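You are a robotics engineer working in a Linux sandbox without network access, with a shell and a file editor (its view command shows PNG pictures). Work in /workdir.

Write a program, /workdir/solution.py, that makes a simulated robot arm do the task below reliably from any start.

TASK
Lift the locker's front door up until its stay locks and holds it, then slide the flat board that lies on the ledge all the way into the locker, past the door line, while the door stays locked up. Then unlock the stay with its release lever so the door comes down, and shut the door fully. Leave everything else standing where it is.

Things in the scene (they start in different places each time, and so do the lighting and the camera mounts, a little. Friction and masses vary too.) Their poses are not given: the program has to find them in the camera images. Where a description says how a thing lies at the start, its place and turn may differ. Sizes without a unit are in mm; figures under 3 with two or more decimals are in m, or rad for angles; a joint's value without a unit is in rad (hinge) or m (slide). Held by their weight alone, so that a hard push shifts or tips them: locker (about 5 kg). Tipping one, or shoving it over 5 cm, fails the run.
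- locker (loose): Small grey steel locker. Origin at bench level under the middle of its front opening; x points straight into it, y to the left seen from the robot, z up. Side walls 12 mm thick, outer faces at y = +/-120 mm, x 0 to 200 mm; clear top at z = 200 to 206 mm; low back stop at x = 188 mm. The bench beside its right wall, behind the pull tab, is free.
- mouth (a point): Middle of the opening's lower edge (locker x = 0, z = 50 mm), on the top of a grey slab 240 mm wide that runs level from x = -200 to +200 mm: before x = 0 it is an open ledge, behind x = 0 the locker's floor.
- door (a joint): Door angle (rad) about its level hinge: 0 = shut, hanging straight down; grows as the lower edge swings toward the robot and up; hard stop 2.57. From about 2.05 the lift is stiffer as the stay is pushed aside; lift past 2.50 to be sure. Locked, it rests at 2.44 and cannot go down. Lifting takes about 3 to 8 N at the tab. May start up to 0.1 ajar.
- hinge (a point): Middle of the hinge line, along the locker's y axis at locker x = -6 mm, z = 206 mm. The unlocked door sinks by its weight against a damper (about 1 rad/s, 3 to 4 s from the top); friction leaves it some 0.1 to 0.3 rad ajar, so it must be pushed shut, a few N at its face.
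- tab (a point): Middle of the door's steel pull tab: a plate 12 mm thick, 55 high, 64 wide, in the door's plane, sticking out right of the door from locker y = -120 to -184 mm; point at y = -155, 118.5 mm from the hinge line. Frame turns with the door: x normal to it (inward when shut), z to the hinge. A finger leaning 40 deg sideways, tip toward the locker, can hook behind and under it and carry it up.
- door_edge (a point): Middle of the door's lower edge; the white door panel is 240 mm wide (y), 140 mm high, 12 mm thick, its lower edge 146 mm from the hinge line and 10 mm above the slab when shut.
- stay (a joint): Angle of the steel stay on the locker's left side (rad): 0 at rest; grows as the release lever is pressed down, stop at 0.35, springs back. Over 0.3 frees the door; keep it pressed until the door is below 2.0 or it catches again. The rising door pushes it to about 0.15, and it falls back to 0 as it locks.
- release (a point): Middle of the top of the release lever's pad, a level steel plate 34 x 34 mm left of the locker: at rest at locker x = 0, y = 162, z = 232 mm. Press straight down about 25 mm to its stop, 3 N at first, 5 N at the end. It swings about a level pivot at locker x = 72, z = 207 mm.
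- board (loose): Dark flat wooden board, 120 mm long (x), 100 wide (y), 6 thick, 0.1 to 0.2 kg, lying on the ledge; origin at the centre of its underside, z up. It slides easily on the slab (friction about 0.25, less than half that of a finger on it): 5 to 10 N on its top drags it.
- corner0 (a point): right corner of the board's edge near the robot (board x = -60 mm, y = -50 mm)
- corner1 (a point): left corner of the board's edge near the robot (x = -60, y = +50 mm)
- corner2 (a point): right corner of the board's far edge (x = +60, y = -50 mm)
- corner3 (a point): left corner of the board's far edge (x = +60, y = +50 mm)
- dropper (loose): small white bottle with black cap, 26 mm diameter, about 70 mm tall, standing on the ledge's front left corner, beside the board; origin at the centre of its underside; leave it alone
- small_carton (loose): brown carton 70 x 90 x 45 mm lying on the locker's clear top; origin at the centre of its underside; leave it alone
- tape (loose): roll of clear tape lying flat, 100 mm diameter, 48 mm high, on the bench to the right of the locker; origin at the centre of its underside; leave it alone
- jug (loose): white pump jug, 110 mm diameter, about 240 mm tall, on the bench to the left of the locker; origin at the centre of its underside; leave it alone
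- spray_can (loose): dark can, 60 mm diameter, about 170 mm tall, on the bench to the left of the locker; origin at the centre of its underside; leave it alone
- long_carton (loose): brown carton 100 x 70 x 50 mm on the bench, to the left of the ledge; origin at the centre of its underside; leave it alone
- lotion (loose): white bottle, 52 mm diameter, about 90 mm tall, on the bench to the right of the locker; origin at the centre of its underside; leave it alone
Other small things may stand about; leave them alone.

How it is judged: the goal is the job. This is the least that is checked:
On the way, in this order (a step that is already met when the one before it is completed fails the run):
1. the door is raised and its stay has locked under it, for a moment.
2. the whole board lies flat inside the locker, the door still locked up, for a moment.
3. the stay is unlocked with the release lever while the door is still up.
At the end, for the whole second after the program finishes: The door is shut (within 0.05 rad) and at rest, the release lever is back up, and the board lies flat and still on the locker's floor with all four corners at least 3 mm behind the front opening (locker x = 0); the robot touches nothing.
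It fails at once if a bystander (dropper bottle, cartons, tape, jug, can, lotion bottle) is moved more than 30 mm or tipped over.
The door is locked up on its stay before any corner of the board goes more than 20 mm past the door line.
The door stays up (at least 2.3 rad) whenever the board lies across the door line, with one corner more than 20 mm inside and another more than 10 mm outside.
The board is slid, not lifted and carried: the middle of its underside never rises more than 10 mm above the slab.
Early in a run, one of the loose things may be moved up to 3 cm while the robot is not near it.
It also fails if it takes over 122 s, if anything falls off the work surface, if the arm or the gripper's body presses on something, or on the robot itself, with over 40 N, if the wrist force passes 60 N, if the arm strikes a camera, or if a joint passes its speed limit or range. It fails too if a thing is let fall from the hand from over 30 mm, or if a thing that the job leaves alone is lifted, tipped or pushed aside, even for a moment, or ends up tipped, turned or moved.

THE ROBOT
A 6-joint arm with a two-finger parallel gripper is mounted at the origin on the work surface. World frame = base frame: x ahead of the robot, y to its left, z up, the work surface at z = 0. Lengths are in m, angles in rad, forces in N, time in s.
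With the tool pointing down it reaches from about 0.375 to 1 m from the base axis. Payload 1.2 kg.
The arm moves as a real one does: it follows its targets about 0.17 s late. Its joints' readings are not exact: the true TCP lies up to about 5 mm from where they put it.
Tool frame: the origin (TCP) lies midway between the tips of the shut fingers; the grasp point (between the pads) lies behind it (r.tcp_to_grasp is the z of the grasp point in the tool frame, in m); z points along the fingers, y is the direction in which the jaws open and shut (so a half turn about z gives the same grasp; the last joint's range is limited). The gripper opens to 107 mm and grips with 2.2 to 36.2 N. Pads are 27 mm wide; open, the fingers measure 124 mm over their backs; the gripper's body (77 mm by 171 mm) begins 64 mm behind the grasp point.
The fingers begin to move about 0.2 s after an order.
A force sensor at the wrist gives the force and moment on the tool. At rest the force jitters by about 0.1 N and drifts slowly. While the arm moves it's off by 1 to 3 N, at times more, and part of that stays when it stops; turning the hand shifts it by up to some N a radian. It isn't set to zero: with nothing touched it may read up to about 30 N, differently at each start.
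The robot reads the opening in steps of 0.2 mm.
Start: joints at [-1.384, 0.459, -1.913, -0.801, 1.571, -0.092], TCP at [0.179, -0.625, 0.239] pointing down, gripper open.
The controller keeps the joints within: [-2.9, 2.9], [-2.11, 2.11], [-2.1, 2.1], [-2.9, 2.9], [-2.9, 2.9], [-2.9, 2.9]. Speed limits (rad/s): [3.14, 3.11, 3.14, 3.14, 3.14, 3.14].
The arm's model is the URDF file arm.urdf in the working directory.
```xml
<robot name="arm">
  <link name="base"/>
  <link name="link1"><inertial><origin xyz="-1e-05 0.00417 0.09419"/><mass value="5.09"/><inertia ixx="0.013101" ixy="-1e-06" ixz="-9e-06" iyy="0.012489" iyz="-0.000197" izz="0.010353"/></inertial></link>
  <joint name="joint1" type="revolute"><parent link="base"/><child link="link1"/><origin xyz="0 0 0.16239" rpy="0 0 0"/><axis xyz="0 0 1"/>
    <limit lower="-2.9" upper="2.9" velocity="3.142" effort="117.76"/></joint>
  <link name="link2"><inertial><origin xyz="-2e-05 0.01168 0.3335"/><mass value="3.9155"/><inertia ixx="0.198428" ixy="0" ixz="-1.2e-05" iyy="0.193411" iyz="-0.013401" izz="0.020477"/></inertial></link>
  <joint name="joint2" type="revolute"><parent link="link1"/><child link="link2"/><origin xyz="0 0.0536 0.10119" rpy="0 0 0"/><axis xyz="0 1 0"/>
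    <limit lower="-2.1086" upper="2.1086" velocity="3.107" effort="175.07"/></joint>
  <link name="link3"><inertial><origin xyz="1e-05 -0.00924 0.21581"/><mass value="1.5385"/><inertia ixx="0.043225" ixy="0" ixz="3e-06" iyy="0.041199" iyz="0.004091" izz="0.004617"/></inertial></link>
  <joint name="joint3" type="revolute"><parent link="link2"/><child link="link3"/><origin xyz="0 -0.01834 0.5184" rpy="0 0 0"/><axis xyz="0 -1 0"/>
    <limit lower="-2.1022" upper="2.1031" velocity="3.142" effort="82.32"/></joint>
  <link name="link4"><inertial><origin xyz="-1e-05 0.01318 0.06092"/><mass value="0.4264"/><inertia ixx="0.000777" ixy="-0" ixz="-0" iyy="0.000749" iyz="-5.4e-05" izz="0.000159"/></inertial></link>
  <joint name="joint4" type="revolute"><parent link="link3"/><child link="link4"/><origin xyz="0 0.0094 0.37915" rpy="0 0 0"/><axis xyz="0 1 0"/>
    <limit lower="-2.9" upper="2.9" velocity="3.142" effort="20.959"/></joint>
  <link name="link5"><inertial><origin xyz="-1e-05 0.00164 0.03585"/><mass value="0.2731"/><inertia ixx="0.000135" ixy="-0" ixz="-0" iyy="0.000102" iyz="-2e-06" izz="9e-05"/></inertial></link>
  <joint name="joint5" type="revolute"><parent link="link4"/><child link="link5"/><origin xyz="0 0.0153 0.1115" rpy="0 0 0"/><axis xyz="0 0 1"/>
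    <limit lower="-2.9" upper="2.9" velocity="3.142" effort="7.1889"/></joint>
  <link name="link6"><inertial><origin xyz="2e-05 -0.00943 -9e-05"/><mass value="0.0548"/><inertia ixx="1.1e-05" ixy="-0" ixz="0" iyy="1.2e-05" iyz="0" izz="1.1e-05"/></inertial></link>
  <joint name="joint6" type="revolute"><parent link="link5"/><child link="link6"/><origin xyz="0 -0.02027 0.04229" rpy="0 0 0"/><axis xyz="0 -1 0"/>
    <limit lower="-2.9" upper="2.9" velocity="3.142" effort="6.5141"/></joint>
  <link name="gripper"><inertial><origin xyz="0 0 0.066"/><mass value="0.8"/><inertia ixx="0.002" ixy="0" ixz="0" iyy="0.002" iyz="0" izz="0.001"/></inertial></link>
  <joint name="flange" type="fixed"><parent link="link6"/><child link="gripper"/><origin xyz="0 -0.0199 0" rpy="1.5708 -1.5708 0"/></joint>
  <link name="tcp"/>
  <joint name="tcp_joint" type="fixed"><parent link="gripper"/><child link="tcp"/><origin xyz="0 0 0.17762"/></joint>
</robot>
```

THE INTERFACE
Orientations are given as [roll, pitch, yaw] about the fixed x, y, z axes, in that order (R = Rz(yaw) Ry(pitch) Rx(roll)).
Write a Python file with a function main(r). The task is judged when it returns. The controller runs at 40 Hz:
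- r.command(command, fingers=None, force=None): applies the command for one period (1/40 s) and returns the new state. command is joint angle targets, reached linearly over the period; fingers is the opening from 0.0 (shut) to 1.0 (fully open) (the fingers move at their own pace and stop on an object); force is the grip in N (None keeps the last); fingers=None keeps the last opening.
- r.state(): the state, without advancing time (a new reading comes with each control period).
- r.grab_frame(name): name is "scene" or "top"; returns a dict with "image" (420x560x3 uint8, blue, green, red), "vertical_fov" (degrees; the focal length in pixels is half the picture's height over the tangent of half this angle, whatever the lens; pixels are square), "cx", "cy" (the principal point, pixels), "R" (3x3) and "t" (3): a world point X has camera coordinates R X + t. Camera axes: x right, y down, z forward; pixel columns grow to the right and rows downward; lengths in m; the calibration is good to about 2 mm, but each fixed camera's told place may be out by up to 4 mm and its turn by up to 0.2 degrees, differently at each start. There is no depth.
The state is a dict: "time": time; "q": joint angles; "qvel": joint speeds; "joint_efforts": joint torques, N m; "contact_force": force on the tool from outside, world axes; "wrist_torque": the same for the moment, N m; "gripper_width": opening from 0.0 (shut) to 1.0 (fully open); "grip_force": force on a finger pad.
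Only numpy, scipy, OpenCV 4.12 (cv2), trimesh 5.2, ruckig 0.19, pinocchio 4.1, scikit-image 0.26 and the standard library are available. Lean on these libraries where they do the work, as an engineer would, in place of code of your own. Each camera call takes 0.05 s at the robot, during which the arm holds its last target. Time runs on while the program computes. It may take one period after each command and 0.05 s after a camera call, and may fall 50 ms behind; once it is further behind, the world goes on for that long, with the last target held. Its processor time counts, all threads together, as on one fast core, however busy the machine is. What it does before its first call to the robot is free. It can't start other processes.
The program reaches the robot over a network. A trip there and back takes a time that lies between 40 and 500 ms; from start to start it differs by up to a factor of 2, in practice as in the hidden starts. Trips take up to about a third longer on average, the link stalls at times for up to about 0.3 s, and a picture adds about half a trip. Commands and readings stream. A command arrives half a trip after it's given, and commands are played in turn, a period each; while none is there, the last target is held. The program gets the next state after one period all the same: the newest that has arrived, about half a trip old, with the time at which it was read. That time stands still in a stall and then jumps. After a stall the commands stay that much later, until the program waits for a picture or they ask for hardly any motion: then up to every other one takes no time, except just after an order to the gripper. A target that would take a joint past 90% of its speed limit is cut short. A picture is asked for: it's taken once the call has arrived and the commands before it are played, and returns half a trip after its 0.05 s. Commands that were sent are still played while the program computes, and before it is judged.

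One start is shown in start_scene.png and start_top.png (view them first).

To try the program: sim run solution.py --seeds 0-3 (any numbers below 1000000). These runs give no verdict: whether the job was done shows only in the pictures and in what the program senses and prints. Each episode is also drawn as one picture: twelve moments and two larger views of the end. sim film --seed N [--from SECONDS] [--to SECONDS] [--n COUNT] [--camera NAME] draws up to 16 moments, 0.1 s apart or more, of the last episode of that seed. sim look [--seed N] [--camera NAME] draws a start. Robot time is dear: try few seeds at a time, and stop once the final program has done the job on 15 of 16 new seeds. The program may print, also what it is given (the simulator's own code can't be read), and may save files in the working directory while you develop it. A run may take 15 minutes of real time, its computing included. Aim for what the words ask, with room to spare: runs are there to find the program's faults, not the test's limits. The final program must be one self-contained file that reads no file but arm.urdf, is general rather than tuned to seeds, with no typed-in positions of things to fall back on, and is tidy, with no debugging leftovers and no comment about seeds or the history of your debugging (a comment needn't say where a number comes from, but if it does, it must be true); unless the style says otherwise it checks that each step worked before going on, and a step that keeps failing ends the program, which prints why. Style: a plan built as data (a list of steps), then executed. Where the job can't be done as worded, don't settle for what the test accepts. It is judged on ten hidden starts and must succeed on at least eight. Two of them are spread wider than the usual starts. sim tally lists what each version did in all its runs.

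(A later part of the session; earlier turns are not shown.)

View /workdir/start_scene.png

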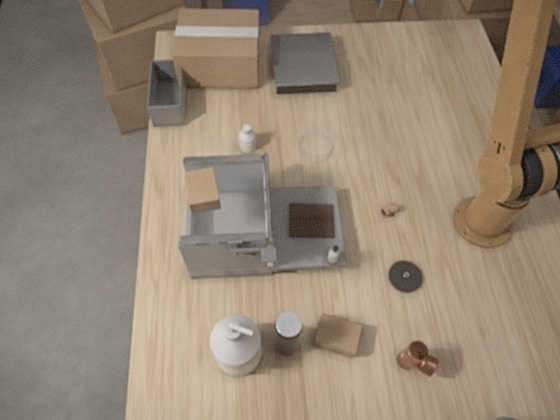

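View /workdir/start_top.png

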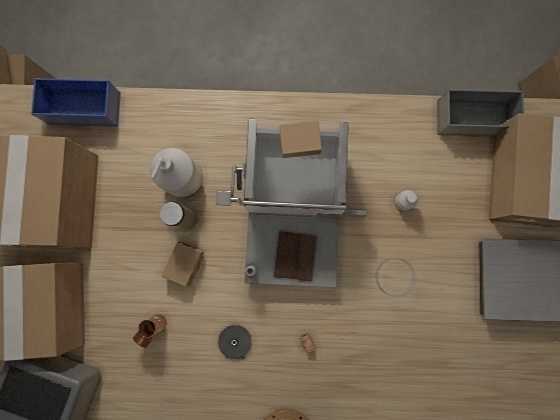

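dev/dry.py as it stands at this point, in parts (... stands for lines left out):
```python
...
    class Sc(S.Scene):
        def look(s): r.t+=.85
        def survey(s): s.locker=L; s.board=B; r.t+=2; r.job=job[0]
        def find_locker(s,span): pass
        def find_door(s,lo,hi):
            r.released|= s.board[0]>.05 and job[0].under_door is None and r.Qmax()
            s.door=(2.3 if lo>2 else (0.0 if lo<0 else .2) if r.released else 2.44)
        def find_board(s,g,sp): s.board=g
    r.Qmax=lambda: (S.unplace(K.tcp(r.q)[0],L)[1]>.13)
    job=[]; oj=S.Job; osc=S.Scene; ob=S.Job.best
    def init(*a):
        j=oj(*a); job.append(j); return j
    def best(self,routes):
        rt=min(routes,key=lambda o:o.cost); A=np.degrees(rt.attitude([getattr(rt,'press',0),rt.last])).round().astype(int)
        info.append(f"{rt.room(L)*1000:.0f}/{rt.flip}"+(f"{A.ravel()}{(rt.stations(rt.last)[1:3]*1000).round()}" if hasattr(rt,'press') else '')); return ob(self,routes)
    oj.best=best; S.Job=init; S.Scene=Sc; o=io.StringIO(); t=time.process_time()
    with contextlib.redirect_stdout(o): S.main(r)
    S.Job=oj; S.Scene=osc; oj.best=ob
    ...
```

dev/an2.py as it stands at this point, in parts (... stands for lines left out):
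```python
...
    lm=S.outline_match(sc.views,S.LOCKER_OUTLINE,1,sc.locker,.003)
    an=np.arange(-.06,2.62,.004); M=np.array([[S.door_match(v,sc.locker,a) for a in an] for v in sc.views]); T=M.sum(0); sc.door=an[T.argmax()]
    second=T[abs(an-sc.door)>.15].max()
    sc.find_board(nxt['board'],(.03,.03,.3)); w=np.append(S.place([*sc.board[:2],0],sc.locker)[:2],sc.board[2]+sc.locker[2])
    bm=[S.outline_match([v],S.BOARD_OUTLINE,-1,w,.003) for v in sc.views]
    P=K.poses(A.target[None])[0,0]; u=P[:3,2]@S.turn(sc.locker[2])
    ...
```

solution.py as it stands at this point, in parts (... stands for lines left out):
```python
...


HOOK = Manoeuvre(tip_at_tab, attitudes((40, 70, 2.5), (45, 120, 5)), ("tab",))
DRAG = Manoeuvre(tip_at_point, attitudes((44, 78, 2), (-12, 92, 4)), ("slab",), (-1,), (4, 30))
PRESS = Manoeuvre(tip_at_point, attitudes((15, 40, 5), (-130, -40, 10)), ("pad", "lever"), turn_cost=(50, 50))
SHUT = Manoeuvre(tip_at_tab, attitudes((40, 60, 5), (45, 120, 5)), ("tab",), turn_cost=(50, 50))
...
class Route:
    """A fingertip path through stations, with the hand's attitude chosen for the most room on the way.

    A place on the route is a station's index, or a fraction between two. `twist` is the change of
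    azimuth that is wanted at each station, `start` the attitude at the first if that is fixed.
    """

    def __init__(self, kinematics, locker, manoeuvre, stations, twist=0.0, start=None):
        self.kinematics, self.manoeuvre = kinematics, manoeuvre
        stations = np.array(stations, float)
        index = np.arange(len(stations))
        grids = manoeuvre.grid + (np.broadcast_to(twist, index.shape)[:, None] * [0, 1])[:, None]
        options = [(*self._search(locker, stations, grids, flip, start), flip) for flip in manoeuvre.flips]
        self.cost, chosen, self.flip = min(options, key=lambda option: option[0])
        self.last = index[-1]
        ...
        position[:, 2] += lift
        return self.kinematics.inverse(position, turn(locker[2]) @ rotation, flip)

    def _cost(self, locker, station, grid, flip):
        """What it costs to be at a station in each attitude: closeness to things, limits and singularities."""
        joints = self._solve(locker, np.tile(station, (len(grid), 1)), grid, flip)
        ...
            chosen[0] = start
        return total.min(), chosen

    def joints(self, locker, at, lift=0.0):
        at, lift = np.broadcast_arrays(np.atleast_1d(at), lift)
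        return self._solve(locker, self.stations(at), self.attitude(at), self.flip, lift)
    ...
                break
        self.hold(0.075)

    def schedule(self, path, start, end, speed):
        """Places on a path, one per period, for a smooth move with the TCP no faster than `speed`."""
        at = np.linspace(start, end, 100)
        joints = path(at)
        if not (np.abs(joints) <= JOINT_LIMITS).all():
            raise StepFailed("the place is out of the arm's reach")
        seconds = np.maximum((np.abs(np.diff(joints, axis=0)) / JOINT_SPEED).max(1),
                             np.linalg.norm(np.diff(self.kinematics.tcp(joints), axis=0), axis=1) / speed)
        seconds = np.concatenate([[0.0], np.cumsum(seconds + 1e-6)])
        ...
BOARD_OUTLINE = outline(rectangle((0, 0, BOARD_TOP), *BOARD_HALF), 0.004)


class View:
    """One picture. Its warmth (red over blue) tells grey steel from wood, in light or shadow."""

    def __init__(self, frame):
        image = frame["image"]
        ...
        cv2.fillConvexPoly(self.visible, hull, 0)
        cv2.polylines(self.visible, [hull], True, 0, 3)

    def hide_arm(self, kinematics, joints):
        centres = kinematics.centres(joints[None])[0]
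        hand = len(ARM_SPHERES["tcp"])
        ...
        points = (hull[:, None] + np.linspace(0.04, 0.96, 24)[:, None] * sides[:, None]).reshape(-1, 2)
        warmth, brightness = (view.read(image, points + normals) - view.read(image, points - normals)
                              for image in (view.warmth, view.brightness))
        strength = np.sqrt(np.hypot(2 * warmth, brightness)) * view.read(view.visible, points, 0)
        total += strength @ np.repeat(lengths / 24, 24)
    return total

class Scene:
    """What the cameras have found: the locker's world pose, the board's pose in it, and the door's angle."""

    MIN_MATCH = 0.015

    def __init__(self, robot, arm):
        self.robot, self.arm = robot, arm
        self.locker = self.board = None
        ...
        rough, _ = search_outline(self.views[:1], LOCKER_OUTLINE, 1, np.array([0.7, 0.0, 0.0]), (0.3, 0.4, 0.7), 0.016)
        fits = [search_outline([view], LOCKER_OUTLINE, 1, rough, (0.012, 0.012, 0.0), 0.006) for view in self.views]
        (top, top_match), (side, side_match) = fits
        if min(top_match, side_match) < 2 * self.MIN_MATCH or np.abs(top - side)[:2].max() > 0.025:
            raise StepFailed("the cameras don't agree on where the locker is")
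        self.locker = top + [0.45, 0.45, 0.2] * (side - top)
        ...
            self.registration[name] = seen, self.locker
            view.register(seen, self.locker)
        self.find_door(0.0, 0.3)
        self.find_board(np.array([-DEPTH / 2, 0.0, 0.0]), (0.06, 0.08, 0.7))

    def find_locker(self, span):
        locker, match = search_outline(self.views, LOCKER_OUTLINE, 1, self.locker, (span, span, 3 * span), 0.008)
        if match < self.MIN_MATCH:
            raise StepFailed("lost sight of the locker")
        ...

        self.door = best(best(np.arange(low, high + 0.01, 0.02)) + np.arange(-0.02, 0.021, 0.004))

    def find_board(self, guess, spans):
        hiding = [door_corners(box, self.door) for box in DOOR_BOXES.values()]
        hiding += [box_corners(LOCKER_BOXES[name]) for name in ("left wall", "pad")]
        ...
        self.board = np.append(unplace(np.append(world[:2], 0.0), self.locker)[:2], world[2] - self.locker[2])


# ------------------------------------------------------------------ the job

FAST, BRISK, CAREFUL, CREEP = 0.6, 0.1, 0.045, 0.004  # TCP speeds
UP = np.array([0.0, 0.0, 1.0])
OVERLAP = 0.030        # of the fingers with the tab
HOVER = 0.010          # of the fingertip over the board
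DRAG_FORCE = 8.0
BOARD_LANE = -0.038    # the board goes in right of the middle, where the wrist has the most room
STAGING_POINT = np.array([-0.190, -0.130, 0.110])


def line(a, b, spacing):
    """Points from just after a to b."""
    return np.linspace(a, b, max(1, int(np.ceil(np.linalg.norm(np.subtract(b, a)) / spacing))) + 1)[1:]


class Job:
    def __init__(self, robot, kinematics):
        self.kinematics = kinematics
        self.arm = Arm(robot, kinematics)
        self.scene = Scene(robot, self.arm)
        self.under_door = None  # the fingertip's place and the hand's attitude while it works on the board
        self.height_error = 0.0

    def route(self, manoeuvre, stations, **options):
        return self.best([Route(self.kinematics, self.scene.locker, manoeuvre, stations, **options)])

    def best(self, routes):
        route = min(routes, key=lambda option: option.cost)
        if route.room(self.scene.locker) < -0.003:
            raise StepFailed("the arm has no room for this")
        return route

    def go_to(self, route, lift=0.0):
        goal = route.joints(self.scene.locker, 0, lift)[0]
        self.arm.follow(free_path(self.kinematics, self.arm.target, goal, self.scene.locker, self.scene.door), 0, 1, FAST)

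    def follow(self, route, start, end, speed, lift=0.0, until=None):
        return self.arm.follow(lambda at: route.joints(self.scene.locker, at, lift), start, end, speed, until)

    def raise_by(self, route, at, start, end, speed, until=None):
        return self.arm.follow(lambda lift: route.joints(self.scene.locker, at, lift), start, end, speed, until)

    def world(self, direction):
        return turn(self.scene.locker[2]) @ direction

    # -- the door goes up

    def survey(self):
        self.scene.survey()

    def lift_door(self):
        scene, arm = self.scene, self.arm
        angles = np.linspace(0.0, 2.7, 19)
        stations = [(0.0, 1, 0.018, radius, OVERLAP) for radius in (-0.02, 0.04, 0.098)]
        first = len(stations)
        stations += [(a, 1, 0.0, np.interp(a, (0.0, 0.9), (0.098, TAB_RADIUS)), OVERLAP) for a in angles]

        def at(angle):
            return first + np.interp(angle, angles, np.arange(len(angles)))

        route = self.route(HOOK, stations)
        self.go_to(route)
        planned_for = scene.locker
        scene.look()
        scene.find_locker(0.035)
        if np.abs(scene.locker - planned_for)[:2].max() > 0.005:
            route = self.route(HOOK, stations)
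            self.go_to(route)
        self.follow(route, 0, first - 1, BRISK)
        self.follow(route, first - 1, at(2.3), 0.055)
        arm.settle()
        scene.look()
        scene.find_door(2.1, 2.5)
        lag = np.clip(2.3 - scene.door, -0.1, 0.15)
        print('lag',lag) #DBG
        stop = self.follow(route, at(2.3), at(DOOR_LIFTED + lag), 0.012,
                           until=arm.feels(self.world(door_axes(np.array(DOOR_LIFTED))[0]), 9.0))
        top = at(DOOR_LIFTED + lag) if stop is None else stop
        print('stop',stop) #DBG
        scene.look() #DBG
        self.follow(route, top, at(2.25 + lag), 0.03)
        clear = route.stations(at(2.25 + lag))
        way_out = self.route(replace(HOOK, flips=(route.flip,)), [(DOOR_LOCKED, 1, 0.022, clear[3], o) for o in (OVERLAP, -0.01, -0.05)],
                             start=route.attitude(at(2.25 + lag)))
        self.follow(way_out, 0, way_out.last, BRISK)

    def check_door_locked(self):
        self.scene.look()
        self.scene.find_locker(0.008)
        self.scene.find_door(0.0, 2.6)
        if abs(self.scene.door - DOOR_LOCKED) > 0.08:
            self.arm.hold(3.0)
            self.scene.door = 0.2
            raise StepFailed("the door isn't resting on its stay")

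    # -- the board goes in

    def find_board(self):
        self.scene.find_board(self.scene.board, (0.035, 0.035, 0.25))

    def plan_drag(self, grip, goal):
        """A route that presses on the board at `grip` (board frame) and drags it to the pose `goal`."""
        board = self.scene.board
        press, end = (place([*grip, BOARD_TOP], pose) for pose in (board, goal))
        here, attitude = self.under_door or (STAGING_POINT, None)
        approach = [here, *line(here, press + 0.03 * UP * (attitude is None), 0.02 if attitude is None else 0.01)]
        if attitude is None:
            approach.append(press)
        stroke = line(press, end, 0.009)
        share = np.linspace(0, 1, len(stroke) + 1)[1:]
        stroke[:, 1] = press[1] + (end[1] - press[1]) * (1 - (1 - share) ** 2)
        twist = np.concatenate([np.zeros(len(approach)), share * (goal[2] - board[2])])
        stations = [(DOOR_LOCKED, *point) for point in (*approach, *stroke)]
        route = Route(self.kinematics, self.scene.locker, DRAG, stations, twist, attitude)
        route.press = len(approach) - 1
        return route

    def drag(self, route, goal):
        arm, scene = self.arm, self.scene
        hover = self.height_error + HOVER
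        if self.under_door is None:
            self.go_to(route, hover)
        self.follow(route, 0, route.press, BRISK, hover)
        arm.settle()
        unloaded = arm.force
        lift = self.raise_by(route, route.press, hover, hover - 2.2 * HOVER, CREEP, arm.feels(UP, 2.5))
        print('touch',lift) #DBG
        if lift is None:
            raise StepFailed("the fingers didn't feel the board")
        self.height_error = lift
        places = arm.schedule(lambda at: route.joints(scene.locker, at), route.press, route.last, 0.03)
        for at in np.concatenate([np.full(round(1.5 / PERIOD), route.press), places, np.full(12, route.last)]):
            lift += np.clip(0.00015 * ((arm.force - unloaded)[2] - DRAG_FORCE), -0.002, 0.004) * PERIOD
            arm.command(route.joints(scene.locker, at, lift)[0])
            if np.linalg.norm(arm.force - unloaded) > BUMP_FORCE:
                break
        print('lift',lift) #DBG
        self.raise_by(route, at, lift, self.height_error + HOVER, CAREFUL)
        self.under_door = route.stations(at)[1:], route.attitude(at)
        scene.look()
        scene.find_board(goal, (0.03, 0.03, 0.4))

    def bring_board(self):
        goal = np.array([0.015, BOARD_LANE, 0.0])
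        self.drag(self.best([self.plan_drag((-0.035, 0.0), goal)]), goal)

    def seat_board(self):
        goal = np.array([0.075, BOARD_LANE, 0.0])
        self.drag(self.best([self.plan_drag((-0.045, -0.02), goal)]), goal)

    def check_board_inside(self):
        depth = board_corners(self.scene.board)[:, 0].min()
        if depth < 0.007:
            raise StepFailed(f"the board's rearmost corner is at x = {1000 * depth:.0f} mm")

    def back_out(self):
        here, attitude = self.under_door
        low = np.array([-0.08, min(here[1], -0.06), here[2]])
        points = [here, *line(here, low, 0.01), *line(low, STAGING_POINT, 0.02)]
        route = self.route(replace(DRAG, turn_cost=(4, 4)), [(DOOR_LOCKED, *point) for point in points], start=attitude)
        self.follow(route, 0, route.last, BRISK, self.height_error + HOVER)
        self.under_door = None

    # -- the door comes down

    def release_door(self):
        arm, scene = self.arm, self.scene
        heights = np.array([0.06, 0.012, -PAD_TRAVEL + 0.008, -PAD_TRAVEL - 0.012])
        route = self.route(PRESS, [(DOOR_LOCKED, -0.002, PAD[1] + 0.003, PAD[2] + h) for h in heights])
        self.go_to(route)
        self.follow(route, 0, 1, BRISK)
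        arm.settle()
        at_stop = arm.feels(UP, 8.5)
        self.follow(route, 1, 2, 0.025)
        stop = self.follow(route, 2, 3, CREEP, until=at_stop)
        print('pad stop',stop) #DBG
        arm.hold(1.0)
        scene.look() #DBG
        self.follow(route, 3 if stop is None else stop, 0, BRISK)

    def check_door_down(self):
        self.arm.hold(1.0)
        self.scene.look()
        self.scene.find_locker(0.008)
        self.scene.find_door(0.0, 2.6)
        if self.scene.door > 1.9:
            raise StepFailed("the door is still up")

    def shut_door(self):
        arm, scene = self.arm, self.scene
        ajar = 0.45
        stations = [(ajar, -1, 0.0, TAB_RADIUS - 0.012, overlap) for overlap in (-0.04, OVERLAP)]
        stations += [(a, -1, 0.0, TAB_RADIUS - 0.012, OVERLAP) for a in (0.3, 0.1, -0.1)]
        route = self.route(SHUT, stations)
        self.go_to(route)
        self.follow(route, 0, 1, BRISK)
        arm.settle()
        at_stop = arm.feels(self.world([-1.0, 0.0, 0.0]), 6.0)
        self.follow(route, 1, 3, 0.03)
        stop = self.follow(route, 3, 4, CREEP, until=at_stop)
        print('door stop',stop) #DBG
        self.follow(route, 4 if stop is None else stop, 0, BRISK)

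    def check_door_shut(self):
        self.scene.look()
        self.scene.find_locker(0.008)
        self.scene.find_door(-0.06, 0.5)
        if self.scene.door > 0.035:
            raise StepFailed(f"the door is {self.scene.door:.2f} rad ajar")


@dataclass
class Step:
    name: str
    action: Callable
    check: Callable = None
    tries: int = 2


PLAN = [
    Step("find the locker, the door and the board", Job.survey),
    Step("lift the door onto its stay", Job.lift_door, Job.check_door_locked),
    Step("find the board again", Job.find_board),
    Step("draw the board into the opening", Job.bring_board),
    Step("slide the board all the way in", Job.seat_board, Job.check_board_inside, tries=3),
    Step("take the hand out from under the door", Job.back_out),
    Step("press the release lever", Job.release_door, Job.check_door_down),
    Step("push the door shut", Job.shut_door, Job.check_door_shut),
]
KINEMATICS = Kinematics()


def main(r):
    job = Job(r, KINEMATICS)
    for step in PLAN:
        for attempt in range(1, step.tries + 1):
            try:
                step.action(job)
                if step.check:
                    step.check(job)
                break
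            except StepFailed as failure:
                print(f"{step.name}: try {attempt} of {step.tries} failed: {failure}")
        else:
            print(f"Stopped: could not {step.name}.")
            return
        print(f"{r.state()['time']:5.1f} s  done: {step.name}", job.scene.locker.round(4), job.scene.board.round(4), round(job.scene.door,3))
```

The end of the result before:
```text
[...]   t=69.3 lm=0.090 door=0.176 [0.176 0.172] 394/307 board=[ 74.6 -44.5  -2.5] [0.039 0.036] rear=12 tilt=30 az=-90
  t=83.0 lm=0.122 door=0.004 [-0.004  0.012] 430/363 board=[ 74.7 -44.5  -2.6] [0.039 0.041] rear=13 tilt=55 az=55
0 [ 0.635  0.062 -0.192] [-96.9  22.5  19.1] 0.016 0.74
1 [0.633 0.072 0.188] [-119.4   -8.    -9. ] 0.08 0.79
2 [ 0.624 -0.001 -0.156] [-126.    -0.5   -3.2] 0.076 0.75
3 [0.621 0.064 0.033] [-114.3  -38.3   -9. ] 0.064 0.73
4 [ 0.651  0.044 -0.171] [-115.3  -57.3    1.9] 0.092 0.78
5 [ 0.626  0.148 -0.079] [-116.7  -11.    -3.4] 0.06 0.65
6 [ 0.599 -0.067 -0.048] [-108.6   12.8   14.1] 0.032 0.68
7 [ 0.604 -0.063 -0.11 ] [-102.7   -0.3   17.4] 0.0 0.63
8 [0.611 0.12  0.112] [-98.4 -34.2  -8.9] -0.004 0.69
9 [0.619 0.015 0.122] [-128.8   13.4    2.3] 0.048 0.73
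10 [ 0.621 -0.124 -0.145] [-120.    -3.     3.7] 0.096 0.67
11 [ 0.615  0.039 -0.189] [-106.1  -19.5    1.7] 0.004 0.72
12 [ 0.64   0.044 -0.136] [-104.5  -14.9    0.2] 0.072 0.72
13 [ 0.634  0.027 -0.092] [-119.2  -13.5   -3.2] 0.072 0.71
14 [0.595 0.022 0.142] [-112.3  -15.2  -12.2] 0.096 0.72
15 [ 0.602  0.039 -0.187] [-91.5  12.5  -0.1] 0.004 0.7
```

```bash
cd /workdir; python3 - <<'E'
s=open('solution.py').read()
def rep(a,b):
    global s
    assert a in s,a
    s=s.replace(a,b)
rep("np.sqrt(np.hypot(2 * warmth, brightness)) * view.read(view.visible, points, 0)\n        total += strength @","np.sqrt(np.hypot(2 * warmth, brightness)) - 0.28  # about nil where there is only noise\n        total += (strength * view.read(view.visible, points, 0)) @")
# routes without twist
rep('''    A place on the route is a station's index, or a fraction between two. `twist` is the change of
    azimuth that is wanted at each station, `start` the attitude at the first if that is fixed.
''','''    A place on the route is a station's index, or a fraction between two.
    `start` is the attitude at the first station, if that is fixed.
''')
rep("stations, twist=0.0, start=None","stations, start=None")
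rep("        grids = manoeuvre.grid + (np.broadcast_to(twist, index.shape)[:, None] * [0, 1])[:, None]\n","")
rep("self._search(locker, stations, grids, flip, start)","self._search(locker, stations, flip, start)")
a=s.index("    def _cost(");b=s.index("    def joints(self, locker, at")
s=s[:a]+'''    def _cost(self, locker, station, flip):
        """What it costs to be at a station in each attitude: closeness to things, limits and singularities."""
        grid = self.manoeuvre.grid
        joints = self._solve(locker, np.tile(station, (len(grid), 1)), grid, flip)
        slack = np.min([*(JOINT_LIMITS - np.abs(joints)).T, np.abs(np.sin(joints[:, 4])) - 0.25,
                        -joints[:, 2] - 0.4], axis=0)
        usable = slack > 0.012
        cost = np.full(len(grid), np.inf)
        if usable.any():
            room = self.kinematics.clearance(joints[usable], locker, station[0], self.manoeuvre.touching)
            cost[usable] = 10 * np.exp(-room / 0.006) + np.exp(-slack[usable] / 0.025)
        return cost

    def _search(self, locker, stations, flip, start):
        """The least cost of the route and the attitudes that give it, by dynamic programming."""
        grid = self.manoeuvre.grid
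        move = grid[:, None] - grid[None]
        move_cost = np.where(np.abs(move).max(-1) < MAX_TURN, move**2 @ self.manoeuvre.turn_cost, np.inf)
        if start is None:
            total = self._cost(locker, stations[0], flip)
        else:
            total = np.full(len(grid), np.inf)
            total[np.linalg.norm(grid - start, axis=1).argmin()] = 0.0
        came_from = []
        for station in stations[1:]:
            arrivals = total[:, None] + move_cost
            came_from.append(arrivals.argmin(0))
            total = arrivals.min(0) + self._cost(locker, station, flip)
        picks = [total.argmin()]
        for previous in reversed(came_from):
            picks.append(previous[picks[-1]])
        chosen = grid[picks[::-1]]
        if start is not None:
            chosen[0] = start
        chosen[1:-1] = (chosen[:-2] + 2 * chosen[1:-1] + chosen[2:]) / 4
        return total.min(), chosen

'''+s[b:]
rep('''attitudes((44, 78, 2), (-12, 92, 4)), ("slab",), (-1,), (4, 30))''','''attitudes((44, 80, 2), (-12, 92, 4)), ("slab",), (-1,), (20, 6))''')
rep('''    def schedule(self, path, start, end, speed):
        """Places on a path, one per period, for a smooth move with the TCP no faster than `speed`."""''','''    def schedule(self, path, start, end, speed):
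        """Places on a path, one per period, for a smooth move with the TCP no faster than `speed`."""
        joint_speed = np.minimum(JOINT_SPEED, speed / 0.1)''')
rep("/ JOINT_SPEED).max(1)","/ joint_speed).max(1)")
rep('''    def hide_arm(self''','''    def hide_cardboard(self, corners):
        """Hide what is much warmer than the steel around it within a box's silhouette."""
        zone = np.zeros_like(self.visible)
        cv2.fillConvexPoly(zone, np.round(self.silhouette(corners)).astype(np.int32), 1)
        zone &= self.warmth > np.percentile(self.warmth[zone > 0], 5) + 0.33
        self.visible[cv2.dilate(zone, np.ones((5, 5), np.uint8)) > 0] = 0

    def hide_arm(self''')
a=s.index("    def find_board(self, guess");b=s.index("# ------------------------------------------------------------------ the job")
s=s[:a]+'''    def find_board(self, guesses, spans):
        """Look for the board around each guess in turn."""
        hiding = [door_corners(box, self.door) for box in DOOR_BOXES.values()]
        hiding += [box_corners(LOCKER_BOXES[name]) for name in ("left wall", "pad")]
        for view in self.views:
            view.hide_cardboard(place(box_corners(KEEP_OUT_BOXES["small carton"]), self.locker))
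            for corners in hiding:
                view.hide_box(place(corners, self.locker))
        for x, y, yaw in guesses:
            around = np.append(place([x, y, 0.0], self.locker)[:2], yaw + self.locker[2])
            world, match = search_outline(self.views, BOARD_OUTLINE, -1, around, spans, 0.008)
            if match > MIN_BOARD_MATCH:
                self.board = np.append(unplace(np.append(world[:2], 0.0), self.locker)[:2], world[2] - self.locker[2])
                return
        raise StepFailed("can't see the board")


'''+s[b:]
rep("    MIN_MATCH = 0.015\n\n","")
rep("2 * self.MIN_MATCH","MIN_LOCKER_MATCH"); rep("self.MIN_MATCH","MIN_LOCKER_MATCH")
rep("\n\nclass View:","\nMIN_LOCKER_MATCH, MIN_BOARD_MATCH = 0.03, 0.009\n\n\nclass View:")
s=s.replace("0.004)\n\nMIN_LOCKER","0.004)\nMIN_LOCKER")
rep("self.find_board(np.array([-DEPTH / 2, 0.0, 0.0]), (0.06, 0.08, 0.7))","self.find_board([(-DEPTH / 2, 0.0, 0.0)], (0.06, 0.09, 0.7))")
rep('''    def find_locker(self, span):
''','''    def update(self, span=0.008):
        """Take new pictures, and find the locker within `span` of where it was."""
        self.look()
''')
s=s[:s.index("# ------------------------------------------------------------------ the job")]+'''# ------------------------------------------------------------------ the job

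FAST, BRISK, LIFTING, GENTLE, CREEP = 0.6, 0.1, 0.055, 0.028, 0.004  # TCP speeds
UP = np.array([0.0, 0.0, 1.0])
OVERLAP = 0.030       # of the fingers with the tab
HOVER = 0.010         # of the fingertip over the board
DRAG_FORCE = 7.0
FORCE_GAIN = 0.0002   # m/s of the fingertip's height per N of error
BOARD_SWING = 80.0    # rad of the board's turn per m dragged, per m that the fingertip is off its middle
WALL_GAP = 0.012      # the board goes in along the right wall, where the wrist has the most room
MIN_DEPTH = 0.007     # of the board's rearmost corner behind the door line
STAGING_POINT = np.array([-0.190, -0.130, 0.110])


def line(a, b, spacing):
    """Points from just after a to b."""
    return np.linspace(a, b, max(1, int(np.ceil(np.linalg.norm(np.subtract(b, a)) / spacing))) + 1)[1:]


@dataclass
class Stroke:
    """One drag of the board: the route reaches it at station `press` and should leave it at the pose `goal`."""
    route: Route
    press: int
    goal: np.ndarray


class Job:
    """The actions and checks that the plan is made of."""

    def __init__(self, robot, kinematics):
        self.kinematics = kinematics
        self.arm = Arm(robot, kinematics)
        self.scene = Scene(robot, self.arm)
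        self.under_door = False
        self.height_error = 0.0  # how much higher than expected the board was felt
        self.board_guesses = []

    def route(self, manoeuvre, stations, start=None):
        return self.passable(Route(self.kinematics, self.scene.locker, manoeuvre, stations, start))

    def passable(self, route):
        print('room',round(route.room(self.scene.locker)*1000,1),route.flip) #DBG
        if route.room(self.scene.locker) < -0.003:  # the spheres are a few mm larger than the arm
            raise StepFailed("the arm has no room for this")
        return route

    def go_to(self, route, lift=0.0):
        goal = route.joints(self.scene.locker, 0, lift)[0]
        path = free_path(self.kinematics, self.arm.target, goal, self.scene.locker, self.scene.door)
        self.arm.follow(path, 0, 1, FAST)

    def follow(self, route, start, end, speed, lift=0.0, until=None):
        return self.arm.follow(lambda at: route.joints(self.scene.locker, at, lift), start, end, speed, until)

    def move_vertically(self, route, at, start, end, speed, until=None):
        return self.arm.follow(lambda lift: route.joints(self.scene.locker, at, lift), start, end, speed, until)

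    def feels(self, direction, newtons):
        return self.arm.feels(turn(self.scene.locker[2]) @ direction, newtons)

    def fingertip(self):
        """Where the fingertip is, less its hover, and the hand's attitude."""
        pose = self.kinematics.poses([self.arm.target])[0, 0]
        tip = unplace(pose[:3, 3] + FINGERTIP[:, 0].max() * pose[:3, 0], self.scene.locker)
        x, y, z = pose[:3, 2] @ turn(self.scene.locker[2])
        return tip - (self.height_error + HOVER) * UP, np.array([np.arccos(-z), np.arctan2(y, x)])

    def survey(self):
        self.scene.survey()

    # -- the door goes up

    def lift_door(self):
        scene = self.scene
        angles = np.linspace(0.0, 2.7, 19)
        entry = [(0.0, 1, 0.018, radius, OVERLAP) for radius in (-0.02, 0.04, 0.098)]
        stations = entry + [(a, 1, 0.0, np.interp(a, (0.0, 0.9), (0.098, TAB_RADIUS)), OVERLAP) for a in angles]

        def at(angle):
            return len(entry) + np.interp(angle, angles, np.arange(len(angles)))

        route, planned_for = self.route(HOOK, stations), scene.locker
        self.go_to(route)
        scene.update(span=0.035)
        if np.abs(scene.locker - planned_for)[:2].max() > 0.005:
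            route = self.route(HOOK, stations)
            self.go_to(route)
        self.follow(route, 0, len(entry) - 1, BRISK)
        nearly = DOOR_LIFTED - 0.06
        self.follow(route, len(entry) - 1, at(nearly), LIFTING)
        self.arm.settle()
        scene.look()
        scene.find_door(2.2, 2.6)
        print('door at nearly',scene.door) #DBG
        top = at(nearly + np.clip(DOOR_LIFTED - scene.door, 0.0, 0.15))
        top = self.follow(route, at(nearly), top, 2 * CREEP, until=self.feels(door_axes(DOOR_LIFTED)[0], 5.0)) or top
        below = at(2.3)
        self.follow(route, top, below, LIFTING)
        way_out = [(DOOR_LOCKED, 1, 0.018, TAB_RADIUS, overlap) for overlap in (OVERLAP, -0.005, -0.04)]
        way_out = self.route(replace(HOOK, flips=(route.flip,)), way_out, route.attitude(below))
        self.follow(way_out, 0, way_out.last, BRISK)

    def check_door_locked(self):
        self.scene.update()
        self.scene.find_door(0.0, 2.6)
        if abs(self.scene.door - DOOR_LOCKED) > 0.06:
            self.wait_for_door()
            raise StepFailed("the door isn't resting on its stay")

    def wait_for_door(self):
        """Give a sinking door the time to come to rest."""
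        for _ in range(3):
            self.arm.hold(0.6)
            self.scene.update()
            self.scene.find_door(0.0, 2.6)
            if self.scene.door < 0.4 or abs(self.scene.door - DOOR_LOCKED) < 0.03:
                return

    # -- the board goes in

    def find_board_again(self):
        self.scene.update()
        self.scene.find_board([self.scene.board], (0.035, 0.035, 0.3))

    def plan_stroke(self, grip, depth):
        """Press on the board at `grip` (its own frame) and drag it until its rearmost corner is at x = depth."""
        board = self.scene.board
        press = place([*grip, BOARD_TOP], board)
        lever = board[:2] - press[:2]
        goal = board
        for _ in range(3):
            travel = place([*grip, BOARD_TOP], goal) - press
            yaw = board[2] + BOARD_SWING * (lever[1] * travel[0] - lever[0] * travel[1])
            rear, right, _ = board_corners((0.0, 0.0, yaw)).min(0)
            goal = np.array([depth - rear, WALL_GAP - INNER_HALF_WIDTH - right, yaw])
        end = place([*grip, BOARD_TOP], goal)
        drag = line(press, end, 0.009)
        sideways_left = 1 - np.linspace(0, 1, len(drag) + 1)[1:] * max(1.0, abs(end[0] - press[0]) / 0.045)
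        drag[:, 1] = end[1] + (press[1] - end[1]) * np.maximum(sideways_left, 0.0) ** 2
        if self.under_door:
            here, attitude = self.fingertip()
            approach = [here, *line(here, press, 0.01)]
        else:
            attitude = None
            approach = [STAGING_POINT, *line(STAGING_POINT, press + 0.02 * UP, 0.025), press]
        stations = [(DOOR_LOCKED, *point) for point in (*approach, *drag)]
        return Stroke(Route(self.kinematics, self.scene.locker, DRAG, stations, attitude), len(approach) - 1, goal)

    def drag_board(self, stroke):
        arm, scene, route = self.arm, self.scene, self.passable(stroke.route)
        print('stroke',scene.board.round(4),'->',stroke.goal.round(4),route.stations([stroke.press,route.last])[:,1:3].round(4).ravel(),np.degrees(route.attitude([stroke.press,route.last])).round().ravel()) #DBG
        hover = self.height_error + HOVER
        if not self.under_door:
            self.go_to(route, hover)
            self.under_door = True
        self.follow(route, 0, stroke.press, BRISK, hover)
        arm.settle()
        unloaded = arm.force
        lift = self.move_vertically(route, stroke.press, hover, hover - 2.2 * HOVER, CREEP, self.feels(UP, 2.5))
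        if lift is None:
            self.move_vertically(route, stroke.press, hover - 2.2 * HOVER, hover, GENTLE)
            raise StepFailed("the fingers didn't feel the board")
        self.height_error = lift
        print('touch',lift) #DBG
        places = arm.schedule(lambda at: route.joints(scene.locker, at), stroke.press, route.last, GENTLE)
        for at in np.pad(places, (round(0.7 / PERIOD), round(0.2 / PERIOD)), mode="edge"):
            force = arm.force - unloaded
            lift += PERIOD * FORCE_GAIN * (force[2] - DRAG_FORCE)
            arm.command(route.joints(scene.locker, at, lift)[0])
            if np.linalg.norm(force[:2]) > 12.0 or force[2] > BUMP_FORCE:
                print("The board is stuck: cutting the stroke short.")
                break
        self.move_vertically(route, at, lift, self.height_error + HOVER, LIFTING)
        self.board_guesses = [stroke.goal, (stroke.goal + scene.board) / 2, scene.board]
        scene.board = stroke.goal

    def draw_board_in(self):
        """Drag the board half way in, from the press point that leaves it the squarest."""
        strokes = [self.plan_stroke((-0.033, y), -0.050) for y in (-0.028, -0.014, 0.0, 0.014, 0.028)]
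        self.drag_board(min(strokes, key=lambda stroke: stroke.route.cost + (stroke.goal[2] / 0.1) ** 2))

    def slide_board_home(self):
        """Drag it in by its rear edge; settle for less depth and a press nearer the edge only for lack of room."""
        options = []
        for (inset, depth, penalty), y in product(((0.016, 0.019, 0), (0.014, 0.014, 1.5), (0.011, 0.010, 6)),
                                                  (-0.032, -0.016, 0.0, 0.025)):
            stroke = self.plan_stroke((inset - BOARD_HALF[0], y), depth)
            options.append((stroke.route.cost + penalty, stroke))
        self.drag_board(min(options, key=lambda option: option[0])[1])

    def check_board_depth(self, least):
        self.scene.update()
        self.scene.find_board(self.board_guesses or [self.scene.board], (0.03, 0.03, 0.35))
        self.board_guesses = []
        depth = board_corners(self.scene.board)[:, 0].min()
        if depth < least:
            raise StepFailed(f"the board's rearmost corner is only at x = {1000 * depth:.0f} mm")

    def check_board_drawn_in(self):
        self.check_board_depth(-0.085)

    def check_board_inside(self):
        self.check_board_depth(MIN_DEPTH)

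    def back_out(self):
        here, attitude = self.fingertip()
        outside = np.array([-0.08, min(here[1], -0.06), here[2]])
        points = [here, *line(here, outside, 0.01), *line(outside, STAGING_POINT, 0.02)]
        route = self.route(DRAG, [(DOOR_LOCKED, *point) for point in points], attitude)
        self.follow(route, 0, route.last, BRISK, self.height_error + HOVER)
        self.under_door = False

    # -- the door comes down

    def release_door(self):
        # The pad swings toward the robot as it goes down, and the fingertip goes with it.
        steps = [(0.003, 0.06), (0.003, 0.011), (0.003, 0.0), (-0.002, 0.010 - PAD_TRAVEL), (-0.007, -0.010 - PAD_TRAVEL)]
        route = self.route(PRESS, [(DOOR_LOCKED, *(PAD + (x, 0.003, z))) for x, z in steps])
        self.go_to(route)
        self.follow(route, 0, 1, BRISK)
        self.arm.settle()
        at_stop = self.feels(UP, 10.0)
        self.follow(route, 1, 3, GENTLE)
        bottom = self.follow(route, 3, 4, CREEP, until=at_stop) or 4
        print('pad stop',bottom) #DBG
        self.arm.hold(1.5)
        self.follow(route, bottom, 0, BRISK)

    def check_door_down(self):
        self.wait_for_door()
        if self.scene.door > 0.4:
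            raise StepFailed(f"the door is still at {self.scene.door:.2f} rad")

    def shut_door(self):
        steps = [(0.5, -0.04), (0.5, OVERLAP), (0.3, OVERLAP), (0.08, OVERLAP), (-0.12, OVERLAP)]
        route = self.route(SHUT, [(angle, -1, 0.0, TAB_RADIUS - 0.01, overlap) for angle, overlap in steps])
        self.go_to(route)
        self.follow(route, 0, 1, BRISK)
        self.arm.settle()
        at_stop = self.feels([-1.0, 0.0, 0.0], 5.5)
        self.follow(route, 1, 3, GENTLE)
        shut = self.follow(route, 3, 4, CREEP, until=at_stop) or 4
        print('door stop',shut) #DBG
        self.follow(route, shut, 0, BRISK)

    def check_door_shut(self):
        self.scene.update()
        self.scene.find_door(-0.06, 0.5)
        if self.scene.door > 0.035:
            raise StepFailed(f"the door is {self.scene.door:.2f} rad ajar")


@dataclass
class Step:
    name: str
    action: Callable
    check: Callable = None  # None where the action is its own check
    tries: int = 2


PLAN = [
    Step("find the locker, its door and the board", Job.survey),
    Step("lift the door onto its stay", Job.lift_door, Job.check_door_locked),
    Step("find the board again", Job.find_board_again),
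    Step("draw the board into the opening", Job.draw_board_in, Job.check_board_drawn_in),
    Step("slide the board all the way in", Job.slide_board_home, Job.check_board_inside, tries=3),
    Step("take the hand out from under the door", Job.back_out),
    Step("press the release lever", Job.release_door, Job.check_door_down),
    Step("push the door shut", Job.shut_door, Job.check_door_shut),
    Step("confirm that the board is inside", Job.check_board_inside),
]
KINEMATICS = Kinematics()


def run_step(step, job):
    for attempt in range(1, step.tries + 1):
        try:
            step.action(job)
            if step.check:
                step.check(job)
            return True
        except StepFailed as failure:
            print(f"Try {attempt} of {step.tries} to {step.name} failed: {failure}.")
    return False


def main(r):
    job = Job(r, KINEMATICS)
    for step in PLAN:
        if not run_step(step, job):
            print(f"Stopped: could not {step.name}.")
            return
        print(f"{r.state()['time']:5.1f} s  done: {step.name}")
        print('     ',job.scene.locker.round(4), job.scene.board.round(4), round(job.scene.door,3)) #DBG
    depth = board_corners(job.scene.board)[:, 0].min()
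    print(f"Finished: door at {job.scene.door:.3f} rad, board {1000 * depth:.0f} mm behind the door line.")
'''
open('solution.py','w').write(s)
d=open('dev/dry.py').read()
d=d.replace("def find_locker(s,span): pass","def update(s,span=0): r.t+=1").replace("s.board=g","s.board=np.array(g[0])").replace("job[0].under_door is None","not job[0].under_door").replace("2.3 if lo>2","2.475 if lo>2")
a=d.index("    def best(");b=d.index("    oj.best=best")
d=d[:a]+'''    def best(self,rt):
        A=np.degrees(rt.attitude(rt.last)).round().astype(int)
        info.append(f"{rt.room(L)*1000:.0f}/{rt.flip}"+(f"{A.ravel()}{(rt.stations(rt.last)[1:3]*1000).round()}" if rt.manoeuvre is S.DRAG and rt.stations(rt.last)[1]>-.1 else '')); return ob(self,rt)
'''+d[b:]
d=d.replace("oj.best","oj.passable").replace("S.Job.best","S.Job.passable").replace("[:1]\n","[:1]+o.getvalue().splitlines()[-1:]\n").replace("{bad}","{str(bad).replace('Finished: door at 0.000 rad, board','').replace(' behind the door line.','')}")
open('dev/dry.py','w').write(d)
d=open('dev/an2.py').read()
d=d.replace("sc.find_board(nxt['board'],(.03,.03,.3))","sc.find_board([nxt['board']],(.03,.03,.3))")
d=d.replace("    P=K.poses","    if sc.board[0]<-.06 and sc.door>2: print('     false',[round(S.search_outline(sc.views,S.BOARD_OUTLINE,-1,np.append(S.place([x,-.04,0],sc.locker)[:2],sc.locker[2]),(.03,.03,.35),.008)[1],4) for x in (.015,.08)])\n    P=K.poses")
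open('dev/an2.py','w').write(d)
E
python3 dev/an2.py 5892538; OMP_NUM_THREADS=1 python3 dev/dry.py 44
```

```text
5892538
  t=4.1 lm=0.124 door=0.060 [0.06  0.064] 141/49 board=[-114.2  -38.6   -9.1] [0.17  0.168] rear=-181 tilt=70 az=95
     false [np.float64(0.0008), np.float64(0.0092)]
  t=13.4 lm=0.098 door=2.292 [2.288 2.3  ] 335/122 board=[-113.7  -38.    -8.5] [0.086 0.046] rear=-180 tilt=70 az=93
     false [np.float64(0.0006), np.float64(0.0095)]
  t=17.4 lm=0.106 door=2.480 [2.484 2.476] 319/74 board=[-113.4  -39.2  -10. ] [0.109 0.07 ] rear=-181 tilt=70 az=90
     false [np.float64(0.0006), np.float64(0.0096)]
  t=21.8 lm=0.105 door=2.440 [2.444 2.436] 345/102 board=[-113.3  -39.2   -8.8] [0.103 0.064] rear=-180 tilt=70 az=95
  t=39.9 lm=0.091 door=2.436 [2.436 2.448] 190/94 board=[ 13.2 -41.2 -10.9] [0.023 0.024] rear=-55 tilt=74 az=49
  t=51.3 lm=0.095 door=2.440 [2.436 2.448] 193/89 board=[ 73.9 -44.3  -3.4] [0.038 0.035] rear=11 tilt=78 az=23
  t=65.8 lm=0.083 door=0.200 [0.212 0.196] 139/53 board=[ 74.6 -44.9  -2.7] [0.039 0.043] rear=12 tilt=30 az=-90
  t=69.3 lm=0.090 door=0.176 [0.176 0.176] 155/43 board=[ 74.6 -44.6  -2.6] [0.039 0.038] rear=12 tilt=30 az=-90
  t=83.0 lm=0.122 door=0.004 [-0.004  0.012] 140/12 board=[ 74.7 -44.5  -2.6] [0.039 0.043] rear=12 tilt=55 az=55
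[ 0.639  0.063 -0.187] [-0.1   0.02  0.31] T=87 cpu=4.3 v=1.8 a=14 zmax=0.53 24/1 22/1 9/-1[76 36][-17. -13.] 15/-1[80 12][ 41. -19.] 15/-1 23/1 24/-1 [' 19 mm']
[ 0.603  0.039 -0.184] [-0.09  0.01  0.  ] T=83 cpu=3.3 v=1.8 a=14 zmax=0.52 23/1 22/1 20/-1[74 52][-16. -43.] 7/-1[80 36][ 30. -45.] 7/-1 23/1 25/-1 [' 10 mm']
[ 0.59  0.15 -0.2 ] [-0.11  0.   -0.2 ] T=82 cpu=3.3 v=1.8 a=17 zmax=0.52 11/-1 28/-1 22/-1[66 60][-22. -60.] -1/-1[80 52][ 22. -46.] -1/-1 23/1 26/-1 [' 10 mm']
[ 0.59  0.07 -0.2 ] [-0.11  0.    0.2 ] T=39 cpu=6.5 v=1.8 a=11 zmax=0.49 20/1 19/1 9/-1[80 56][-16. -28.] -6/-1[80 40][ 34. -45.] -6/-1[80 40][ 34. -45.] -6/-1[80 40][ 34. -45.] ['Try 1 of 3 to slide the board all the way in failed: the arm has no room for this.', 'Stopped: could not slide the board all the way in.']
[ 0.631 -0.087 -0.248] [-0.13  0.01  0.29] T=86 cpu=4.2 v=1.8 a=15 zmax=0.51 24/1 25/1 26/-1[72 24][-19. -14.] 18/-1[78  8][ 38. -19.] 18/-1 23/1 25/-1 [' 19 mm']
[0.629 0.087 0.024] [-0.09  0.01 -0.35] T=85 cpu=4.0 v=1.8 a=15 zmax=0.52 24/1 25/1 30/-1[60 48][-23. -74.] 17/-1[76  4][ 35. -46.] 20/-1 23/1 25/-1 [' 19 mm']
[ 0.649 -0.177  0.124] [-0.12  0.02  0.03] T=83 cpu=3.7 v=1.8 a=19 zmax=0.58 24/1 25/1 30/-1[64 32][-21. -31.] 21/-1[76  0][ 38. -45.] 21/-1 23/1 26/1 [' 19 mm']
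[ 0.604 -0.029 -0.255] [-0.13  0.    0.1 ] T=86 cpu=3.6 v=1.8 a=17 zmax=0.52 24/1 22/1 15/-1[80 52][-20. -30.] 9/-1[80 24][ 41. -60.] 9/-1 23/1 25/-1 [' 14 mm']
[ 0.629 -0.044  0.268] [-0.09  0.    0.11] T=81 cpu=4.0 v=1.8 a=17 zmax=0.56 24/1 25/1 30/-1[66 32][-22. -17.] 21/-1[76  4][ 37. -45.] 21/-1 23/1 26/1 [' 19 mm']
[ 0.635 -0.042 -0.197] [-0.1  -0.01 -0.13] T=83 cpu=3.7 v=1.8 a=15 zmax=0.51 24/1 25/1 32/-1[68 48][-19. -59.] 17/-1[78 12][ 38. -45.] 18/-1 23/1 25/-1 [' 19 mm']
[0.619 0.148 0.234] [-0.12 -0.01 -0.12] T=82 cpu=3.8 v=1.8 a=14 zmax=0.54 24/1 25/1 31/-1[66 44][-17. -58.] 18/-1[78  8][ 40. -45.] 18/-1 23/1 26/1 [' 19 mm']
[ 0.628 -0.062 -0.059] [-0.09 -0.04  0.09] T=79 cpu=3.9 v=1.8 a=14 zmax=0.53 24/1 25/1 25/-1[72 44][-23. -32.] 18/-1[76  4][ 35. -46.] 21/-1 23/1 26/1 [' 19 mm']
[0.587 0.126 0.155] [-0.12  0.02 -0.31] T=86 cpu=3.7 v=1.8 a=15 zmax=0.50 24/1 25/1 29/-1[66 44][-20. -52.] 11/-1[78 20][ 35. -62.] 14/-1 23/1 25/-1 [' 19 mm']
[ 0.607 -0.133 -0.027] [-0.1  -0.04 -0.31] T=81 cpu=3.4 v=1.8 a=15 zmax=0.54 24/1 25/1 33/-1[58 36][-20. -60.] 20/-1[76  0][ 38. -77.] 20/-1 23/1 26/1 [' 19 mm']
[ 0.612 -0.115 -0.221] [-0.11 -0.03  0.12] T=83 cpu=3.4 v=1.8 a=15 zmax=0.51 24/1 25/1 21/-1[74 48][-21. -31.] 18/-1[78 12][ 38. -45.] 18/-1 23/1 25/-1 [' 19 mm']
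[ 0.596  0.168 -0.073] [-0.13 -0.    0.3 ] T=85 cpu=3.9 v=1.8 a=15 zmax=0.50 21/1 20/1 7/-1[80 52][-19. -14.] 3/-1[80 36][ 32. -45.] 3/-1 23/1 26/-1 [' 10 mm']
[ 0.615  0.173 -0.   ] [-0.11 -0.    0.35] T=85 cpu=3.8 v=1.8 a=14 zmax=0.53 24/1 22/1 7/-1[76 36][-18. -14.] 15/-1[80 12][ 40. -19.] 10/-1 23/1 24/-1 [' 19 mm']
[ 0.656 -0.015  0.139] [-0.11 -0.01  0.2 ] T=80 cpu=3.8 v=1.8 a=16 zmax=0.56 24/1 25/1 28/-1[70 16][-22. -16.] 19/-1[76  0][ 39. -45.] 19/-1 23/1 26/1 [' 19 mm']
[0.613 0.089 0.114] [-0.09 -0.05  0.16] T=82 cpu=3.6 v=1.8 a=15 zmax=0.51 24/1 25/1 21/-1[74 48][-21. -31.] 18/-1[78 12][ 39. -45.] 18/-1 23/1 25/-1 [' 19 mm']
[ 0.654  0.178 -0.262] [-0.1   0.03  0.32] T=82 cpu=4.1 v=1.8 a=17 zmax=0.66 15/-1 26/-1 19/-1[76 12][-17. -13.] 5/-1[80  8][ 35. -20.] 5/-1 23/1 26/-1 [' 14 mm']
[0.592 0.18  0.211] [-0.1  -0.02 -0.19] T=84 cpu=3.4 v=1.8 a=15 zmax=0.51 24/1 25/1 29/-1[66 48][-22. -57.] 17/-1[78 12][ 39. -61.] 18/-1 23/1 25/-1 [' 19 mm']
[ 0.644  0.161 -0.126] [-0.11 -0.02  0.3 ] T=85 cpu=3.8 v=1.8 a=16 zmax=0.52 23/1 21/1 8/-1[76 36][-20. -15.] 15/-1[80  8][ 37. -20.] 15/-1 23/1 26/-1 [' 19 mm']
[0.583 0.088 0.062] [-0.13  0.   -0.34] T=86 cpu=3.6 v=1.8 a=15 zmax=0.49 24/1 25/1 31/-1[60 44][-20. -73.] 12/-1[78 20][ 36. -60.] 12/-1 23/1 25/-1 [' 14 mm']
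[0.641 0.005 0.232] [-0.13  0.02 -0.3 ] T=83 cpu=4.0 v=1.8 a=16 zmax=0.56 24/1 25/1 34/-1[62 36][-20. -52.] 20/-1[76  4][ 35. -62.] 21/-1 23/1 26/1 [' 19 mm']
[ 0.608 -0.026  0.252] [-0.11 -0.04 -0.18] T=80 cpu=3.5 v=1.8 a=16 zmax=0.54 24/1 25/1 31/-1[54 28][-17. -72.] 20/-1[76  0][ 40. -45.] 20/-1 23/1 26/1 [' 19 mm']
[ 0.651 -0.104 -0.203] [-0.12 -0.01  0.04] T=81 cpu=3.8 v=1.8 a=16 zmax=0.55 24/1 25/1 30/-1[70 16][-23. -32.] 21/-1[76  0][ 35. -46.] 21/-1 23/1 26/1 [' 19 mm']
[ 0.645  0.023 -0.114] [-0.11  0.01  0.09] T=85 cpu=3.9 v=1.8 a=15 zmax=0.52 24/1 25/1 24/-1[74 32][-22. -17.] 19/-1[76  4][ 36. -45.] 19/-1 23/1 25/-1 [' 19 mm']
[ 0.657 -0.05   0.028] [-0.11  0.02 -0.25] T=82 cpu=3.7 v=1.8 a=16 zmax=0.46 24/1 25/1 33/-1[60 40][-23. -59.] 21/-1[76  0][ 36. -45.] 21/-1 23/1 26/1 [' 19 mm']
[ 0.613  0.156 -0.247] [-0.1  -0.02  0.23] T=37 cpu=6.6 v=1.8 a=17 zmax=0.39 13/-1 27/-1 12/-1[80 60][ -8. -40.] -4/-1[80 36][ 40. -46.] -4/-1[80 36][ 40. -46.] -4/-1[80 36][ 40. -46.] ['Try 1 of 3 to slide the board all the way in failed: the arm has no room for this.', 'Stopped: could not slide the board all the way in.']
[ 0.581 -0.051 -0.228] [-0.1  -0.04  0.14] T=84 cpu=3.3 v=1.8 a=14 zmax=0.52 24/1 24/1 20/-1[76 52][-21. -30.] 8/-1[80 28][ 39. -60.] 8/-1 23/1 25/-1 [' 14 mm']
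[ 0.656 -0.142  0.197] [-0.13 -0.03 -0.05] T=81 cpu=3.5 v=1.8 a=18 zmax=0.50 24/1 25/1 37/-1[60 28][-22. -45.] 21/-1[76  0][ 36. -44.] 21/-1 23/1 26/1 [' 19 mm']
[0.619 0.181 0.149] [-0.12 -0.04  0.25] T=84 cpu=3.8 v=1.8 a=15 zmax=0.52 24/1 25/1 27/-1[72 24][-22. -17.] 18/-1[78 12][ 38. -45.] 18/-1 23/1 25/-1 [' 19 mm']
[ 0.651  0.004 -0.084] [-0.09 -0.03 -0.22] T=83 cpu=4.0 v=1.8 a=15 zmax=0.54 24/1 25/1 30/-1[60 48][-23. -74.] 17/-1[76  0][ 35. -46.] 21/-1 23/1 25/-1 [' 19 mm']
[0.65  0.119 0.091] [-0.09  0.02  0.17] T=84 cpu=3.9 v=1.8 a=15 zmax=0.54 24/1 25/1 22/-1[70 16][-20. -15.] 19/-1[76  4][ 37. -20.] 19/-1 23/1 25/-1 [' 19 mm']
[ 0.649 -0.096 -0.194] [-0.1   0.   -0.23] T=82 cpu=3.8 v=1.8 a=15 zmax=0.54 24/1 25/1 30/-1[66 48][-22. -57.] 15/-1[76  0][ 37. -42.] 20/-1 23/1 26/1 [' 19 mm']
[0.612 0.156 0.033] [-0.11 -0.04  0.02] T=84 cpu=3.7 v=1.8 a=15 zmax=0.51 24/1 24/1 24/-1[72 52][-22. -45.] 12/-1[78  8][ 43. -60.] 13/-1 23/1 25/-1 [' 19 mm']
[ 0.622 -0.156  0.26 ] [-0.11 -0.06  0.19] T=81 cpu=3.3 v=1.8 a=20 zmax=0.56 24/1 25/1 37/-1[60 24][-21. -31.] 21/-1[76  4][ 39. -45.] 21/-1 23/1 26/1 [' 19 mm']
[ 0.658  0.034 -0.097] [-0.12  0.   -0.21] T=85 cpu=4.1 v=1.8 a=15 zmax=0.54 24/1 25/1 33/-1[66 48][-23. -60.] 15/-1[76  4][ 35. -46.] 20/-1 23/1 25/-1 [' 19 mm']
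[0.626 0.039 0.25 ] [-0.13 -0.02  0.17] T=82 cpu=4.1 v=1.8 a=15 zmax=0.55 24/1 25/1 29/-1[70 16][-22. -17.] 21/-1[76  4][ 36. -44.] 21/-1 23/1 26/1 [' 19 mm']
[ 0.594 -0.043 -0.236] [-0.1  -0.05 -0.07] T=83 cpu=3.4 v=1.8 a=14 zmax=0.52 24/1 24/1 31/-1[66 48][-22. -59.] 11/-1[80 28][ 35. -61.] 12/-1 23/1 25/-1 [' 14 mm']
[ 0.65  -0.011  0.223] [-0.1   0.02 -0.26] T=83 cpu=3.8 v=1.8 a=16 zmax=0.56 24/1 25/1 34/-1[58 36][-23. -59.] 21/-1[76  4][ 36. -45.] 21/-1 23/1 26/1 [' 19 mm']
[ 0.586 -0.163  0.199] [-0.1  -0.02 -0.24] T=82 cpu=3.6 v=1.8 a=15 zmax=0.49 24/1 25/1 33/-1[54 24][-17. -72.] 21/-1[76  4][ 39. -45.] 21/-1 21/-1 26/1 [' 19 mm']
[ 0.634 -0.069  0.114] [-0.11 -0.01  0.2 ] T=81 cpu=3.9 v=1.8 a=16 zmax=0.55 24/1 25/1 29/-1[70 16][-22. -16.] 20/-1[76  0][ 39. -45.] 20/-1 23/1 26/1 [' 19 mm']
[ 0.587  0.03  -0.163] [-0.1  -0.02  0.34] T=83 cpu=3.7 v=1.8 a=14 zmax=0.51 24/1 22/1 10/-1[80 48][-19. -14.] 2/-1[80 36][ 35. -45.] 2/-1 23/1 25/-1 [' 10 mm']
```

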